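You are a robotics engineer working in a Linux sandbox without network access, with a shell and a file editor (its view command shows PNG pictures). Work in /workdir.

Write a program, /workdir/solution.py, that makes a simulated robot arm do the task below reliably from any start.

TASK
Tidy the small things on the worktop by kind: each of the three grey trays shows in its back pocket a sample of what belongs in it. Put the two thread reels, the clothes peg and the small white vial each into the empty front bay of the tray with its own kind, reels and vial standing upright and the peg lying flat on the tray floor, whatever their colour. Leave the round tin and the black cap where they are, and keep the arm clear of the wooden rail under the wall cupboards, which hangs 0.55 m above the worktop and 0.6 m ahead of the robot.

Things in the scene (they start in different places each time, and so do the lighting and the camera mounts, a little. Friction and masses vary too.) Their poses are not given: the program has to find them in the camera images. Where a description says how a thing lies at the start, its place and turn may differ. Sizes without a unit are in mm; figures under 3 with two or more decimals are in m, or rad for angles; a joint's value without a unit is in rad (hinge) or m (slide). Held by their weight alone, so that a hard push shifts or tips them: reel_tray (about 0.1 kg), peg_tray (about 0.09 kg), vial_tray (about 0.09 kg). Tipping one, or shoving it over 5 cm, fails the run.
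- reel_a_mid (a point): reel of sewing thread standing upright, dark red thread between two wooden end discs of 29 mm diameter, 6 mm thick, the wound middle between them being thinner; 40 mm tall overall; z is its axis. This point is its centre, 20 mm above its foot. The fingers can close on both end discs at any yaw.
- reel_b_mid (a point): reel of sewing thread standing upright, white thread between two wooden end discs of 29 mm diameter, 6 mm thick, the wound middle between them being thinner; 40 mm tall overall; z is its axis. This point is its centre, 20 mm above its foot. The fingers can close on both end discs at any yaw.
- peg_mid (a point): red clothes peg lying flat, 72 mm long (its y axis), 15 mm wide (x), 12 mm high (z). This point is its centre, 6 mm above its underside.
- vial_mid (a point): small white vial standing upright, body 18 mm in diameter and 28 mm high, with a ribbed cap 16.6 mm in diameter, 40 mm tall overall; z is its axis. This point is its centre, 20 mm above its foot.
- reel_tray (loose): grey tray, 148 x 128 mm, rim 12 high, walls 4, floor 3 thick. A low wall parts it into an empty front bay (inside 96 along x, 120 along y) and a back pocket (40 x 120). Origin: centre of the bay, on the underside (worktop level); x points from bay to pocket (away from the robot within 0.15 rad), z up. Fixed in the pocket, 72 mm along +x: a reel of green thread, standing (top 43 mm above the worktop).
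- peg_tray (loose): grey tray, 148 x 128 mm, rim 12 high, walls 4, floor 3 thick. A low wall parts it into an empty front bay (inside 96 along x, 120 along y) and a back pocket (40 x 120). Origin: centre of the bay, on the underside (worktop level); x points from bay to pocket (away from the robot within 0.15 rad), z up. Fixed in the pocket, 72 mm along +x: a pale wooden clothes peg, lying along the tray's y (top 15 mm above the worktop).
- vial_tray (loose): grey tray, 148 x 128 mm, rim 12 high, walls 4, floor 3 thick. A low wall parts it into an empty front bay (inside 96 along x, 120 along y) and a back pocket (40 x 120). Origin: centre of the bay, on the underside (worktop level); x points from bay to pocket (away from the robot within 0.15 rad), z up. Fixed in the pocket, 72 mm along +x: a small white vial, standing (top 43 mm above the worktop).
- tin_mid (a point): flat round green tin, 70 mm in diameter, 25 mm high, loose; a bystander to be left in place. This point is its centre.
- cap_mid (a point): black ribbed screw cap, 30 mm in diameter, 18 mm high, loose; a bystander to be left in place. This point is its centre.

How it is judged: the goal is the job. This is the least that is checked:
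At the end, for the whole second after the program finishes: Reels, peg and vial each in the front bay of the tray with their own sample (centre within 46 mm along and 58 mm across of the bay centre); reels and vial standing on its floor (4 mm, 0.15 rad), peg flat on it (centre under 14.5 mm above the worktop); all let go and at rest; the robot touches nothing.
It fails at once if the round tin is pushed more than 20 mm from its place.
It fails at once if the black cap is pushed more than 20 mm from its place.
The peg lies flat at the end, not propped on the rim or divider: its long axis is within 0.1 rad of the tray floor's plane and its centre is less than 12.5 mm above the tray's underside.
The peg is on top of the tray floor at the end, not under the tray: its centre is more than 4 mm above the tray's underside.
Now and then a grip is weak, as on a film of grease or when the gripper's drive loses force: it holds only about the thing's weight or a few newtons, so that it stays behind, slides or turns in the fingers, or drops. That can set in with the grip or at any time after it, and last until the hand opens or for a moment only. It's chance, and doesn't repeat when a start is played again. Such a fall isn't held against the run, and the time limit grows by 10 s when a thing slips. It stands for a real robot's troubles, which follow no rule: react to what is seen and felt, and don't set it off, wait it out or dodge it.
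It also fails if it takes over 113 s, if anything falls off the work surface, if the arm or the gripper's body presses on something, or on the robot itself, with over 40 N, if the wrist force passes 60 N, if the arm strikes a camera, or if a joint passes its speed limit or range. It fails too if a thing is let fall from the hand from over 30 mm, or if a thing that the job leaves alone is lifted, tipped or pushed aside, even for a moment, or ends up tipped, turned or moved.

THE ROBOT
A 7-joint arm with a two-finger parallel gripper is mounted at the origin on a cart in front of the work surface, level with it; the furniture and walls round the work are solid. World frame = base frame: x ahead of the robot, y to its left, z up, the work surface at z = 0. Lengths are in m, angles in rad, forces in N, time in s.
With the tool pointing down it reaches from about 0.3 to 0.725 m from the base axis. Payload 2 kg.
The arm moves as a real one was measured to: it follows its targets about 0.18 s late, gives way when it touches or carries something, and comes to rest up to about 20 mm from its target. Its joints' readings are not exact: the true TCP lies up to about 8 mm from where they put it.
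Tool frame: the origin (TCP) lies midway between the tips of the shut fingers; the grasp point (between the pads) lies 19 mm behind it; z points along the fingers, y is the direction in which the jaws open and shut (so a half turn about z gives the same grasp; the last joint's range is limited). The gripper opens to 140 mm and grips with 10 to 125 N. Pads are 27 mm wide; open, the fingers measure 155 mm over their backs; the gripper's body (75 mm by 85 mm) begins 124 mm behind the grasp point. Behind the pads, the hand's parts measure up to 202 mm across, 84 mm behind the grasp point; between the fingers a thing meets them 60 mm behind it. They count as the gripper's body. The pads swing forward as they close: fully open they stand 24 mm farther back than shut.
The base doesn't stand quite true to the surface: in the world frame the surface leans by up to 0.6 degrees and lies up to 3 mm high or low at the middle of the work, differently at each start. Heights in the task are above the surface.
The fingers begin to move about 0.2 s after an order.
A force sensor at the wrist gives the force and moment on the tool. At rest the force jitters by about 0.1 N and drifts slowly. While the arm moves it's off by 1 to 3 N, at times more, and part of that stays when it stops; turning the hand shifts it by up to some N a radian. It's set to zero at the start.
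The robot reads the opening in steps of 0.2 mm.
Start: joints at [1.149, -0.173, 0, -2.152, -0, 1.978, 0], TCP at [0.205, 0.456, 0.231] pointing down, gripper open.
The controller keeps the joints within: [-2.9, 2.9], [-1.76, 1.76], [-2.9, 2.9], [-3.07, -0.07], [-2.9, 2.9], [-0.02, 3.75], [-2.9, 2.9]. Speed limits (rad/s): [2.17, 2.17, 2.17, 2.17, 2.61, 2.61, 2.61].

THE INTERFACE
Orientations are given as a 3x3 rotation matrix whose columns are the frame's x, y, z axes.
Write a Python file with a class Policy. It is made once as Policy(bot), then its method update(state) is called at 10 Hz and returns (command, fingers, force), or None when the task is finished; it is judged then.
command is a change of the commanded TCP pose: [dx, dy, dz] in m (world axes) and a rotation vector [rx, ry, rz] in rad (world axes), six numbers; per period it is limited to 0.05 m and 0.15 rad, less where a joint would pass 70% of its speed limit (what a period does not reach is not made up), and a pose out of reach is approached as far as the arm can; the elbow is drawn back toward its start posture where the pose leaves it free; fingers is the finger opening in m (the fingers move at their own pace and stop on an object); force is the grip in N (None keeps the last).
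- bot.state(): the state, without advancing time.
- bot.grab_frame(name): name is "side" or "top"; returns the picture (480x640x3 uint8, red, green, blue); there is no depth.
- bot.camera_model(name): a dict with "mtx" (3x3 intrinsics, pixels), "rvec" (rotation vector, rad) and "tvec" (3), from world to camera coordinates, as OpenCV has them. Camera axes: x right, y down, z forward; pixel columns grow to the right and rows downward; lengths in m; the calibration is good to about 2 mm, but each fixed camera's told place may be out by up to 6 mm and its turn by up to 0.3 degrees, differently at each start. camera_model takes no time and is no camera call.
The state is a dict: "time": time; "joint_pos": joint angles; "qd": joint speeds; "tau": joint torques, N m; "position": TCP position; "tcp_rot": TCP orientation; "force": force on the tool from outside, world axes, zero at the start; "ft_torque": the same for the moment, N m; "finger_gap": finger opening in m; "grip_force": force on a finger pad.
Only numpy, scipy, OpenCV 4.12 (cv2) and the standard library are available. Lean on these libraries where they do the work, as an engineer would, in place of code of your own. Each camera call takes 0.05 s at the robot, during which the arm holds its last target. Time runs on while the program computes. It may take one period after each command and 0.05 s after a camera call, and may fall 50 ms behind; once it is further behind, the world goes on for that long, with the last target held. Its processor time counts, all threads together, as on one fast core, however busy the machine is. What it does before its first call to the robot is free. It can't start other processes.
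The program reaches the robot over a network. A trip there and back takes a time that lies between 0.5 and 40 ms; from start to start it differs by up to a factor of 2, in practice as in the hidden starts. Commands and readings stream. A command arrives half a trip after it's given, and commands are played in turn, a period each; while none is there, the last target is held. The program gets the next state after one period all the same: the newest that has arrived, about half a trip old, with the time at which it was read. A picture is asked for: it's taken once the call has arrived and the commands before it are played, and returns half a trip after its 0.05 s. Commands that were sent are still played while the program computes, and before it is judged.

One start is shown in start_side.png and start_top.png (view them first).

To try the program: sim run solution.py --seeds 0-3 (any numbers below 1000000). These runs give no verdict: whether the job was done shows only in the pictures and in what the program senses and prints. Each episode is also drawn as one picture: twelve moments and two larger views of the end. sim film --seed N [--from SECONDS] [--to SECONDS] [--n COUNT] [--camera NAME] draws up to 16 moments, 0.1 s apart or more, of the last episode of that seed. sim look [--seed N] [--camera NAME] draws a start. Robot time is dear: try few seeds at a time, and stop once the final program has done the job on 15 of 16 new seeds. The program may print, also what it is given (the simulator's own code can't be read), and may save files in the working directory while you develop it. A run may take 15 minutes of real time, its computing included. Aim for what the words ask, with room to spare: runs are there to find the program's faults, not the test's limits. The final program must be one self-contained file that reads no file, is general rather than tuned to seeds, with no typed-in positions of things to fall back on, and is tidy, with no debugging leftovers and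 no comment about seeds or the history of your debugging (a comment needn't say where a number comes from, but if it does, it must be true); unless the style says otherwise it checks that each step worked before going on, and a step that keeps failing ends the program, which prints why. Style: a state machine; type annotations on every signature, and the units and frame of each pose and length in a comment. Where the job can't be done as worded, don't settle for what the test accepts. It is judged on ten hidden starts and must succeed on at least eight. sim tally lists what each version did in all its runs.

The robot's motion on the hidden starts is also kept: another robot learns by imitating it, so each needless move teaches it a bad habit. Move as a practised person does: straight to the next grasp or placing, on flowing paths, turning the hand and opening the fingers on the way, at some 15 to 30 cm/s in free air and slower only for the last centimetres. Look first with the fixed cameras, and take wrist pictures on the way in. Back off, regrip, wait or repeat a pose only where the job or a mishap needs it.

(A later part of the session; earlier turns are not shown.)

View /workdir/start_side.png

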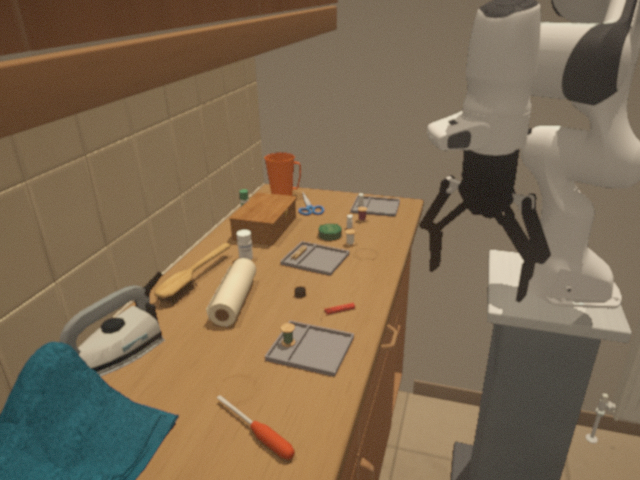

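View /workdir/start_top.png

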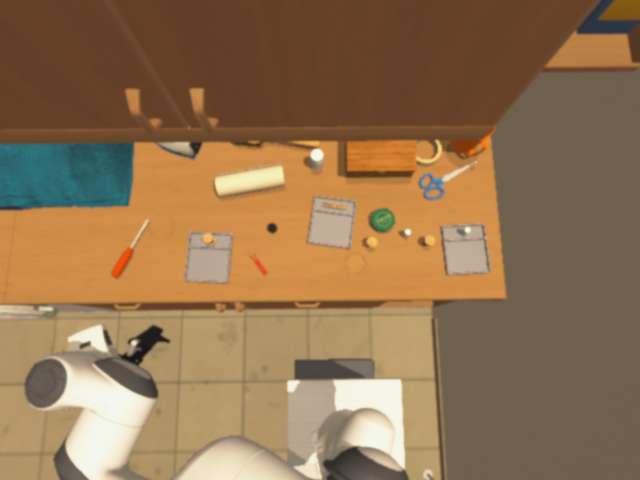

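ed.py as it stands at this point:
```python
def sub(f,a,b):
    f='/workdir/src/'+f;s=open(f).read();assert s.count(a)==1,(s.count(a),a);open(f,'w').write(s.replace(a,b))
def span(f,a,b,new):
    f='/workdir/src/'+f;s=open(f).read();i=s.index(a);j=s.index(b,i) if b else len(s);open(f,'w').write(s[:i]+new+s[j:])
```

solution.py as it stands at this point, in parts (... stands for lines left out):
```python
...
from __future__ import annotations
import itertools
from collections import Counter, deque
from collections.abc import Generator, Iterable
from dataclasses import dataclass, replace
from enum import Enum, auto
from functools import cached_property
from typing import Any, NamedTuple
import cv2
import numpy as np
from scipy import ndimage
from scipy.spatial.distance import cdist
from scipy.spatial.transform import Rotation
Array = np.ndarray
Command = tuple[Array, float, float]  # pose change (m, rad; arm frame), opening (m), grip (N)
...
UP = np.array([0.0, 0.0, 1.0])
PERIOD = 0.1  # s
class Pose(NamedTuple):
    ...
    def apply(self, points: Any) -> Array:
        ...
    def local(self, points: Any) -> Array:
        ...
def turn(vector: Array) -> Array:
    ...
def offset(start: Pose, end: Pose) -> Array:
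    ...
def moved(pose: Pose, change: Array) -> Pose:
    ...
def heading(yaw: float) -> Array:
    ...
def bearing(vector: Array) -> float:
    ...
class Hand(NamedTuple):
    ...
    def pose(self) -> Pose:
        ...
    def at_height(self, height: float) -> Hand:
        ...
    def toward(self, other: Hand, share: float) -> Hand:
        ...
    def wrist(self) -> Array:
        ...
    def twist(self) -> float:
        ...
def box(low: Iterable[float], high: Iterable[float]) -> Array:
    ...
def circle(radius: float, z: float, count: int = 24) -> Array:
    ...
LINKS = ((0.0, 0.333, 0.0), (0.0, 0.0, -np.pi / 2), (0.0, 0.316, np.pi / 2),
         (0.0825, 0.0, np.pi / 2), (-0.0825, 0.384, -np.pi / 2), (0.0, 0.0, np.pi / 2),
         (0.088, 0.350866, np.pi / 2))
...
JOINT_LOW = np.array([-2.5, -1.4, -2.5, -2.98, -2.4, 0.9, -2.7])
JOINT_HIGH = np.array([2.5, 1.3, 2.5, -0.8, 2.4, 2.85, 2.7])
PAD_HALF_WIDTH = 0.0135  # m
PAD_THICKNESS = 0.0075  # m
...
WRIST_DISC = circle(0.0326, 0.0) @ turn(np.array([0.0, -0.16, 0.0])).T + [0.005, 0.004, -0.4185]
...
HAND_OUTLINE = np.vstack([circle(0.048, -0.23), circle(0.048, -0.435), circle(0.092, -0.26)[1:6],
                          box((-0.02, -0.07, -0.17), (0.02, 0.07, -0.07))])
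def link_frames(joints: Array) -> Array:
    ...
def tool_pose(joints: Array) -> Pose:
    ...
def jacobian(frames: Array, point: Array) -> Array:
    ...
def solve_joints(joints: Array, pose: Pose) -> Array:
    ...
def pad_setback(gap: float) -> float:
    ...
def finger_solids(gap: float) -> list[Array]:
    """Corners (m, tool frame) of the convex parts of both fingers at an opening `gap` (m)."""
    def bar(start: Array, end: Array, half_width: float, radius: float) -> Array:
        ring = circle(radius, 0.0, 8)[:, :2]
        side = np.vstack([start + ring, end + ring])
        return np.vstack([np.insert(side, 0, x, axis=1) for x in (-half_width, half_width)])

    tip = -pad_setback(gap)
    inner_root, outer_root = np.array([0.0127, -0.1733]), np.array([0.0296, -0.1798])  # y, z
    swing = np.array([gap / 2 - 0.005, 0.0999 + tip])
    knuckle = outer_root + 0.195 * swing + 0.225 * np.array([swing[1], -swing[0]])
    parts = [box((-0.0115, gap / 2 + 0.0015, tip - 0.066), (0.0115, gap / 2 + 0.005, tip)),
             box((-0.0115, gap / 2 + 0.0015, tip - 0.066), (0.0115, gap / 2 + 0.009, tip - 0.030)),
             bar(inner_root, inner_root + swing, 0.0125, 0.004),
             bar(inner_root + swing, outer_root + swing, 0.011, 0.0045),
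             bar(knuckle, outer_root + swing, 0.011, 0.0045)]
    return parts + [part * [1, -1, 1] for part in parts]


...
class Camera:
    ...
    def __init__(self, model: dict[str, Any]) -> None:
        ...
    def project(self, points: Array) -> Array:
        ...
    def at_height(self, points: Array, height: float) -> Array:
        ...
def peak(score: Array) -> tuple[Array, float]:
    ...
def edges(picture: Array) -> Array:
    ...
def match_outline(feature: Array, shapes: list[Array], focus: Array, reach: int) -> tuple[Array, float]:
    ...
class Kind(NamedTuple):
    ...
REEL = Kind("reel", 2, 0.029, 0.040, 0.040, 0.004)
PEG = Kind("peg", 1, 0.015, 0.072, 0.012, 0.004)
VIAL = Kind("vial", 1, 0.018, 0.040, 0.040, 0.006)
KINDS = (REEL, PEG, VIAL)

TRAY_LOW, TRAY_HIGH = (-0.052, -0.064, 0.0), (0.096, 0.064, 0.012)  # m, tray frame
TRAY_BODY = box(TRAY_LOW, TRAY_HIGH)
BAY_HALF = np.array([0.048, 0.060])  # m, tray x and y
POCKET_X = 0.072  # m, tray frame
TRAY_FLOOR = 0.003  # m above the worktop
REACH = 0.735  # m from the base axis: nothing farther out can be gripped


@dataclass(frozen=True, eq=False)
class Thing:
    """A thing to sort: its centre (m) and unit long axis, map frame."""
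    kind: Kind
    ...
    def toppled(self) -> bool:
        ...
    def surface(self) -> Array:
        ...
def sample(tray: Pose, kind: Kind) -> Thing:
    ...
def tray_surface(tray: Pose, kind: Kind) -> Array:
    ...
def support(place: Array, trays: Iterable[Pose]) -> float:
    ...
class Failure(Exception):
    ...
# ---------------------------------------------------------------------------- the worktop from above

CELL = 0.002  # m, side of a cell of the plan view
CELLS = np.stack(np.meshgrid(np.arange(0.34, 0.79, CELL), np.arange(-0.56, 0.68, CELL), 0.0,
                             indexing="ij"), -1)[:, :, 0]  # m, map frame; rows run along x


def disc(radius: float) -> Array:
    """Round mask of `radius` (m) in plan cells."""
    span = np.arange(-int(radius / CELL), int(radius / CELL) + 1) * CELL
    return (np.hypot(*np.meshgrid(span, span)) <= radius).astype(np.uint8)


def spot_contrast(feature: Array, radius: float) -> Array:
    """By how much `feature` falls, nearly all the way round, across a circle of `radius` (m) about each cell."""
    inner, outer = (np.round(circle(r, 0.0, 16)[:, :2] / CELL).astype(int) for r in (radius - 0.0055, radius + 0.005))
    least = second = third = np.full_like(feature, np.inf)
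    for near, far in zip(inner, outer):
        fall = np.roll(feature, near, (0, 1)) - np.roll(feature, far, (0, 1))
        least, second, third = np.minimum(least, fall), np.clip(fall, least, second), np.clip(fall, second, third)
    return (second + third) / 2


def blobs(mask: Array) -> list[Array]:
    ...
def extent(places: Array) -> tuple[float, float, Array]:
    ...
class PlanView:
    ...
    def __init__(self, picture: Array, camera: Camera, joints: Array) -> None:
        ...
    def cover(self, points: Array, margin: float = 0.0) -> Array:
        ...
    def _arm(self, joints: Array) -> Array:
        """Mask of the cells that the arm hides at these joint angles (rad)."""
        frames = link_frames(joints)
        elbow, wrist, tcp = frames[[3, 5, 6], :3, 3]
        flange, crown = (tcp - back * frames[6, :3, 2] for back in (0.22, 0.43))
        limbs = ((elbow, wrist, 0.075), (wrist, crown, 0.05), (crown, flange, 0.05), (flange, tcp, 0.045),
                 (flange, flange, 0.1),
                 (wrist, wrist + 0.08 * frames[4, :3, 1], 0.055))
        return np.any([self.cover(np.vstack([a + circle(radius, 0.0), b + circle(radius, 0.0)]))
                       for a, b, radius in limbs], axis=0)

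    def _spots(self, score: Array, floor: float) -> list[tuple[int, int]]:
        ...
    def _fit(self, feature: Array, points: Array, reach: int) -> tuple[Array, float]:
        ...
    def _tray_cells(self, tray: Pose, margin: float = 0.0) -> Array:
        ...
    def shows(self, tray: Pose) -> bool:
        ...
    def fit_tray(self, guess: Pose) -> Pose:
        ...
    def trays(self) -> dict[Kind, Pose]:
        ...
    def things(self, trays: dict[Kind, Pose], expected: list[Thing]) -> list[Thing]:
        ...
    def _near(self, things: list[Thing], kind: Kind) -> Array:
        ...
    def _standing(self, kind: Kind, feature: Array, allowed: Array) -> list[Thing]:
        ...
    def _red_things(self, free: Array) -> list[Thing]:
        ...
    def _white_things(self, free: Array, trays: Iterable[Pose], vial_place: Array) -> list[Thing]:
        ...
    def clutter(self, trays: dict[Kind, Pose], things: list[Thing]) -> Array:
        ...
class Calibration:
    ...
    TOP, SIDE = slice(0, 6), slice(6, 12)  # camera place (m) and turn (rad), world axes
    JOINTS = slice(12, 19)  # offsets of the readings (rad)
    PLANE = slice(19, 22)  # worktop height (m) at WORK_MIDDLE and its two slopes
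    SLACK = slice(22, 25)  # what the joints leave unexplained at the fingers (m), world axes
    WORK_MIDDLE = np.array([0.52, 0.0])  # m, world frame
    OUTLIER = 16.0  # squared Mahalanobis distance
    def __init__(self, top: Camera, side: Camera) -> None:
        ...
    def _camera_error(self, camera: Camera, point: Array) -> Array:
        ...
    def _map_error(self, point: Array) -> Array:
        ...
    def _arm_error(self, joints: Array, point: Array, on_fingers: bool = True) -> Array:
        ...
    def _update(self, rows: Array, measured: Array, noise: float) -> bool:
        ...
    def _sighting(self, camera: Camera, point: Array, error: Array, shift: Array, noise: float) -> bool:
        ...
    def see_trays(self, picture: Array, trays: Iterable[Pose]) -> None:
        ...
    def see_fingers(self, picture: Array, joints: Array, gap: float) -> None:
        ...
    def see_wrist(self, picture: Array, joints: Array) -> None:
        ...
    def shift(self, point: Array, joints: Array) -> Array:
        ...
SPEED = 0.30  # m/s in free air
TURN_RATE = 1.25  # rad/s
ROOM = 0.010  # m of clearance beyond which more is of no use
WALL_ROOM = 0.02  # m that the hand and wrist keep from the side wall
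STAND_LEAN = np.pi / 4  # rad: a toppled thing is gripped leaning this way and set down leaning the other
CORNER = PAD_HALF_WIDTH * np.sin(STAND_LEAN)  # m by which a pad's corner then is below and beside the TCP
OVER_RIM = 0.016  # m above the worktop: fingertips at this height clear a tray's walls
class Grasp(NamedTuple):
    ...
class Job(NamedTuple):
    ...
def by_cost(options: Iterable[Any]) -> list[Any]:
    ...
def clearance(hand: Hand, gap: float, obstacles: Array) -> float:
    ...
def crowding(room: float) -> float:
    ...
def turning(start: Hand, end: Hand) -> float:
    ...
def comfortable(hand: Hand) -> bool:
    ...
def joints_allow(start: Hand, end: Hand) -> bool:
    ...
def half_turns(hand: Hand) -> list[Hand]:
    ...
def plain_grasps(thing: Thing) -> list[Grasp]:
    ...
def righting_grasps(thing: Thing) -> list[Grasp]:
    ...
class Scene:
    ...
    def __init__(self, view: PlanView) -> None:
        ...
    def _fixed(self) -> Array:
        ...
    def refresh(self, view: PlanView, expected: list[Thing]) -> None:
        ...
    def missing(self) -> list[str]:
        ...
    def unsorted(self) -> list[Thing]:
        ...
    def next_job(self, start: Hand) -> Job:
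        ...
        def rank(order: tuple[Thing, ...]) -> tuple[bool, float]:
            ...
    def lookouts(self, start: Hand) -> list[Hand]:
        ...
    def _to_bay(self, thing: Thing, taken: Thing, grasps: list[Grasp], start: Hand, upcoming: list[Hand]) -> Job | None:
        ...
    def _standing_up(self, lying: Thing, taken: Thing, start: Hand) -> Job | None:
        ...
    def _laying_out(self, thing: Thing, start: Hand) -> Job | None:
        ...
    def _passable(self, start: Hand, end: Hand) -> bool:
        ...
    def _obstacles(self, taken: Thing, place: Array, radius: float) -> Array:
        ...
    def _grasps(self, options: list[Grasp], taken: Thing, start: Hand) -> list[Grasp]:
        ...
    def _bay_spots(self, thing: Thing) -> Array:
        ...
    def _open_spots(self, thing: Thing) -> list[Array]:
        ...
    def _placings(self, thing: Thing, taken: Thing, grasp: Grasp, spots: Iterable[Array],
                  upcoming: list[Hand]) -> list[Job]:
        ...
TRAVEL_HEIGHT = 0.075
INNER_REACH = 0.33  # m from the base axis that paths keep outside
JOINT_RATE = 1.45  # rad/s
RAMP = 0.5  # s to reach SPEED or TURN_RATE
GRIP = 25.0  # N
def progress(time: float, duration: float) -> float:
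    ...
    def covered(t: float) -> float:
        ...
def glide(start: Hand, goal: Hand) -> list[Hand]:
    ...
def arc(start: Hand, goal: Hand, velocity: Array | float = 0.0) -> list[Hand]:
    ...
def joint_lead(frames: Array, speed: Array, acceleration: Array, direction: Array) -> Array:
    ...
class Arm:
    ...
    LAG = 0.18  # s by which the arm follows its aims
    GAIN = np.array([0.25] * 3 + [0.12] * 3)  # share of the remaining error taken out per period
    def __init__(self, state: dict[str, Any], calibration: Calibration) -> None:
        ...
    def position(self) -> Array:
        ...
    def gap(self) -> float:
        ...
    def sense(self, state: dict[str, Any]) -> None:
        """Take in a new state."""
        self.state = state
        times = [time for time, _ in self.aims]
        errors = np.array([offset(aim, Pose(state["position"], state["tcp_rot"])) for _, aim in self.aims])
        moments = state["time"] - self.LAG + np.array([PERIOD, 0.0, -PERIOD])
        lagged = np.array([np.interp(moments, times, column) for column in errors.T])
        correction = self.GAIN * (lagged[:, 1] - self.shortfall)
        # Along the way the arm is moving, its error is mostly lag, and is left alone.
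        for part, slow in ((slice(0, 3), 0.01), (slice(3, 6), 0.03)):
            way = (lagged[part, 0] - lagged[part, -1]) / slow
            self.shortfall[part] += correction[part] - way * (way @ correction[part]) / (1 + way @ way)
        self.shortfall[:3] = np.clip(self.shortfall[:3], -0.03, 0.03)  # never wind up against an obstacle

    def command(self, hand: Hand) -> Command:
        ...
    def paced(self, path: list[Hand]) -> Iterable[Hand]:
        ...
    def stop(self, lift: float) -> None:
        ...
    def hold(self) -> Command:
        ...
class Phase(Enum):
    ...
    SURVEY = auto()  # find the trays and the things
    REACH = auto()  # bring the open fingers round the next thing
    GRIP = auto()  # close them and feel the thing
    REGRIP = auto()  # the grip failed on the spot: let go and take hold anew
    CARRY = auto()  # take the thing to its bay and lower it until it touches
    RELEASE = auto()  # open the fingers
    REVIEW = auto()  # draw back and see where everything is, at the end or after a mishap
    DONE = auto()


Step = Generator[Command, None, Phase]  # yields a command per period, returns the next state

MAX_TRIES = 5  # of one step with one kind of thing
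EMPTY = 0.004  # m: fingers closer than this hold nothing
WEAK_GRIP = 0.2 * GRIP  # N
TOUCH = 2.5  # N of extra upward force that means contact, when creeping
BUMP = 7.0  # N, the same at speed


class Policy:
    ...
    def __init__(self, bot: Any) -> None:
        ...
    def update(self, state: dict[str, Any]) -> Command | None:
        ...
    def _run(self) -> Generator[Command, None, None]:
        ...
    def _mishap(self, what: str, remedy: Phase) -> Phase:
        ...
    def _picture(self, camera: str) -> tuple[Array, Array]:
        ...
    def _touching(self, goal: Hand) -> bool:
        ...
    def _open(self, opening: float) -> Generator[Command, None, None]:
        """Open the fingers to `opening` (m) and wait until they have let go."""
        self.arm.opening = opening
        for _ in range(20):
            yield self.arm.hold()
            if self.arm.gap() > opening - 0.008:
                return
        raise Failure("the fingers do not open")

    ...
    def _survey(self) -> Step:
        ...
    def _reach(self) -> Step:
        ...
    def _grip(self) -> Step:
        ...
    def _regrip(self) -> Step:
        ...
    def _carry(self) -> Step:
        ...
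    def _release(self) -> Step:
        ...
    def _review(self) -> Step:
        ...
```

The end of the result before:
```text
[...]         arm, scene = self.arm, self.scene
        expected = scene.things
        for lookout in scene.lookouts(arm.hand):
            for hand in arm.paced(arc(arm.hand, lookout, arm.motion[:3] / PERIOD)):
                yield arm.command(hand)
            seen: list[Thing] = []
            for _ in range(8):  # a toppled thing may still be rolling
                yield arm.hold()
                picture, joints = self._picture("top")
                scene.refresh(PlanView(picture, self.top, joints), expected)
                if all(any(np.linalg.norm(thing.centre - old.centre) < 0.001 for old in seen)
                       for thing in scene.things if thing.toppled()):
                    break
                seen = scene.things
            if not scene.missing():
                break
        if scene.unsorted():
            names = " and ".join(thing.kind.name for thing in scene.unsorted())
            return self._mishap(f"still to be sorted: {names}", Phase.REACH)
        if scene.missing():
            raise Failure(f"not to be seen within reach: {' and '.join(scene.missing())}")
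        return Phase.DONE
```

```bash
cd /workdir; python3 - <<'E'
from ed import *
span('b_see.py','def disc(','def spot_contrast','')
sub('f_pol.py','opening - 0.008','opening - 0.004');sub('f_pol.py','MAX_TRIES = 5','MAX_TRIES = 6')
sub('b_see.py','''                 (flange, flange, 0.1),
                 (wrist, wrist + 0.08 * frames[4, :3, 1], 0.055))''','''                 (flange, flange, 0.1), (wrist, wrist + 0.08 * frames[4, :3, 1], 0.055))  # ends and radius (m)''')
sub('b_see.py','nothing farther out can be gripped','farther out, only the trays are searched for things')
sub('e_arm.py','# never wind up against an obstacle','# m: limits the push on an obstacle')
sub('a_geom.py','''radius: float) -> Array:
        ring''','''radius: float) -> Array:
        """Corners (m) of a rounded link between two pivots, given as tool y and z (m)."""
        ring''')
E
cat src/*.py > solution.py; awk 'length>120' solution.py
cat > fin.py <<'E'
import cv2,glob,sys,os,numpy as np
o=[]
for s in sys.argv[1:]:
    im=cv2.imread(max(glob.glob(f'pics/film_*_{s}.png'),key=os.path.getmtime))
    r=np.hstack([cv2.resize(im[820:970,110:500],(624,240),interpolation=2),cv2.resize(im[825:1065,790:1030],(300,300),interpolation=2)[::1][:300]][0:1]);b=cv2.resize(im[825:1065,790:1030],(420,420),interpolation=2)
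    a=np.vstack([cv2.resize(im[820:970,110:500],(546,210),interpolation=2),cv2.resize(im[72:192,90:210],(210,210),interpolation=2).repeat(1,1)if 0 else np.pad(cv2.resize(im[72:192,90:210],(210,210),interpolation=2),((0,0),(0,336),(0,0)))])
    cv2.putText(a,s,(230,300),0,1,(255,255,255),2);o.append(np.hstack([a,b]))
o+=[o[0]*0]*(len(o)%2);cv2.imwrite('o.png',np.vstack([np.hstack(o[i:i+2]) for i in range(0,len(o),2)]))
E
sim run solution.py --seeds 1000-1007 | grep -vE 'drawn|printed' | sed 's/(forces.*limit)//'; python3 fin.py $(seq 1000 1007)
```

View /workdir/o.png

```text
seed 1000: ran (28.12 s, 0.26 s of it while the program computed)
  peaks : {'wrist_N': 5.08, 'joint_speed': 0.55}
    Done: every thing was seen in its bay.
seed 1001: ran (28.71 s, 0.25 s of it while the program computed)
  peaks : {'wrist_N': 4.73, 'joint_speed': 0.57}
    Done: every thing was seen in its bay.
seed 1002: ran (28.52 s, 0.26 s of it while the program computed)
  peaks : {'wrist_N': 5.79, 'joint_speed': 0.53}
    Done: every thing was seen in its bay.
seed 1003: ran (30.22 s, 0.26 s of it while the program computed)
  peaks : {'wrist_N': 5.07, 'joint_speed': 0.55}
    Done: every thing was seen in its bay.
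seed 1004: ran (31.78 s, 0.38 s of it while the program computed)
  peaks : {'wrist_N': 6.07, 'joint_speed': 0.55}
    19.0 s: the vial came to rest at an unexpected height.
    20.9 s: still to be sorted: peg.
    Done: every thing was seen in its bay.
seed 1005: ran (27.61 s, 0.25 s of it while the program computed)
  peaks : {'wrist_N': 4.02, 'joint_speed': 0.56}
    Done: every thing was seen in its bay.
seed 1006: ran (30.81 s, 0.25 s of it while the program computed)
  peaks : {'wrist_N': 5.5, 'joint_speed': 0.47}
    Done: every thing was seen in its bay.
seed 1007: ran (28.67 s, 0.22 s of it while the program computed)
  peaks : {'wrist_N': 5.65, 'joint_speed': 0.4}
    Done: every thing was seen in its bay.
8 run
```

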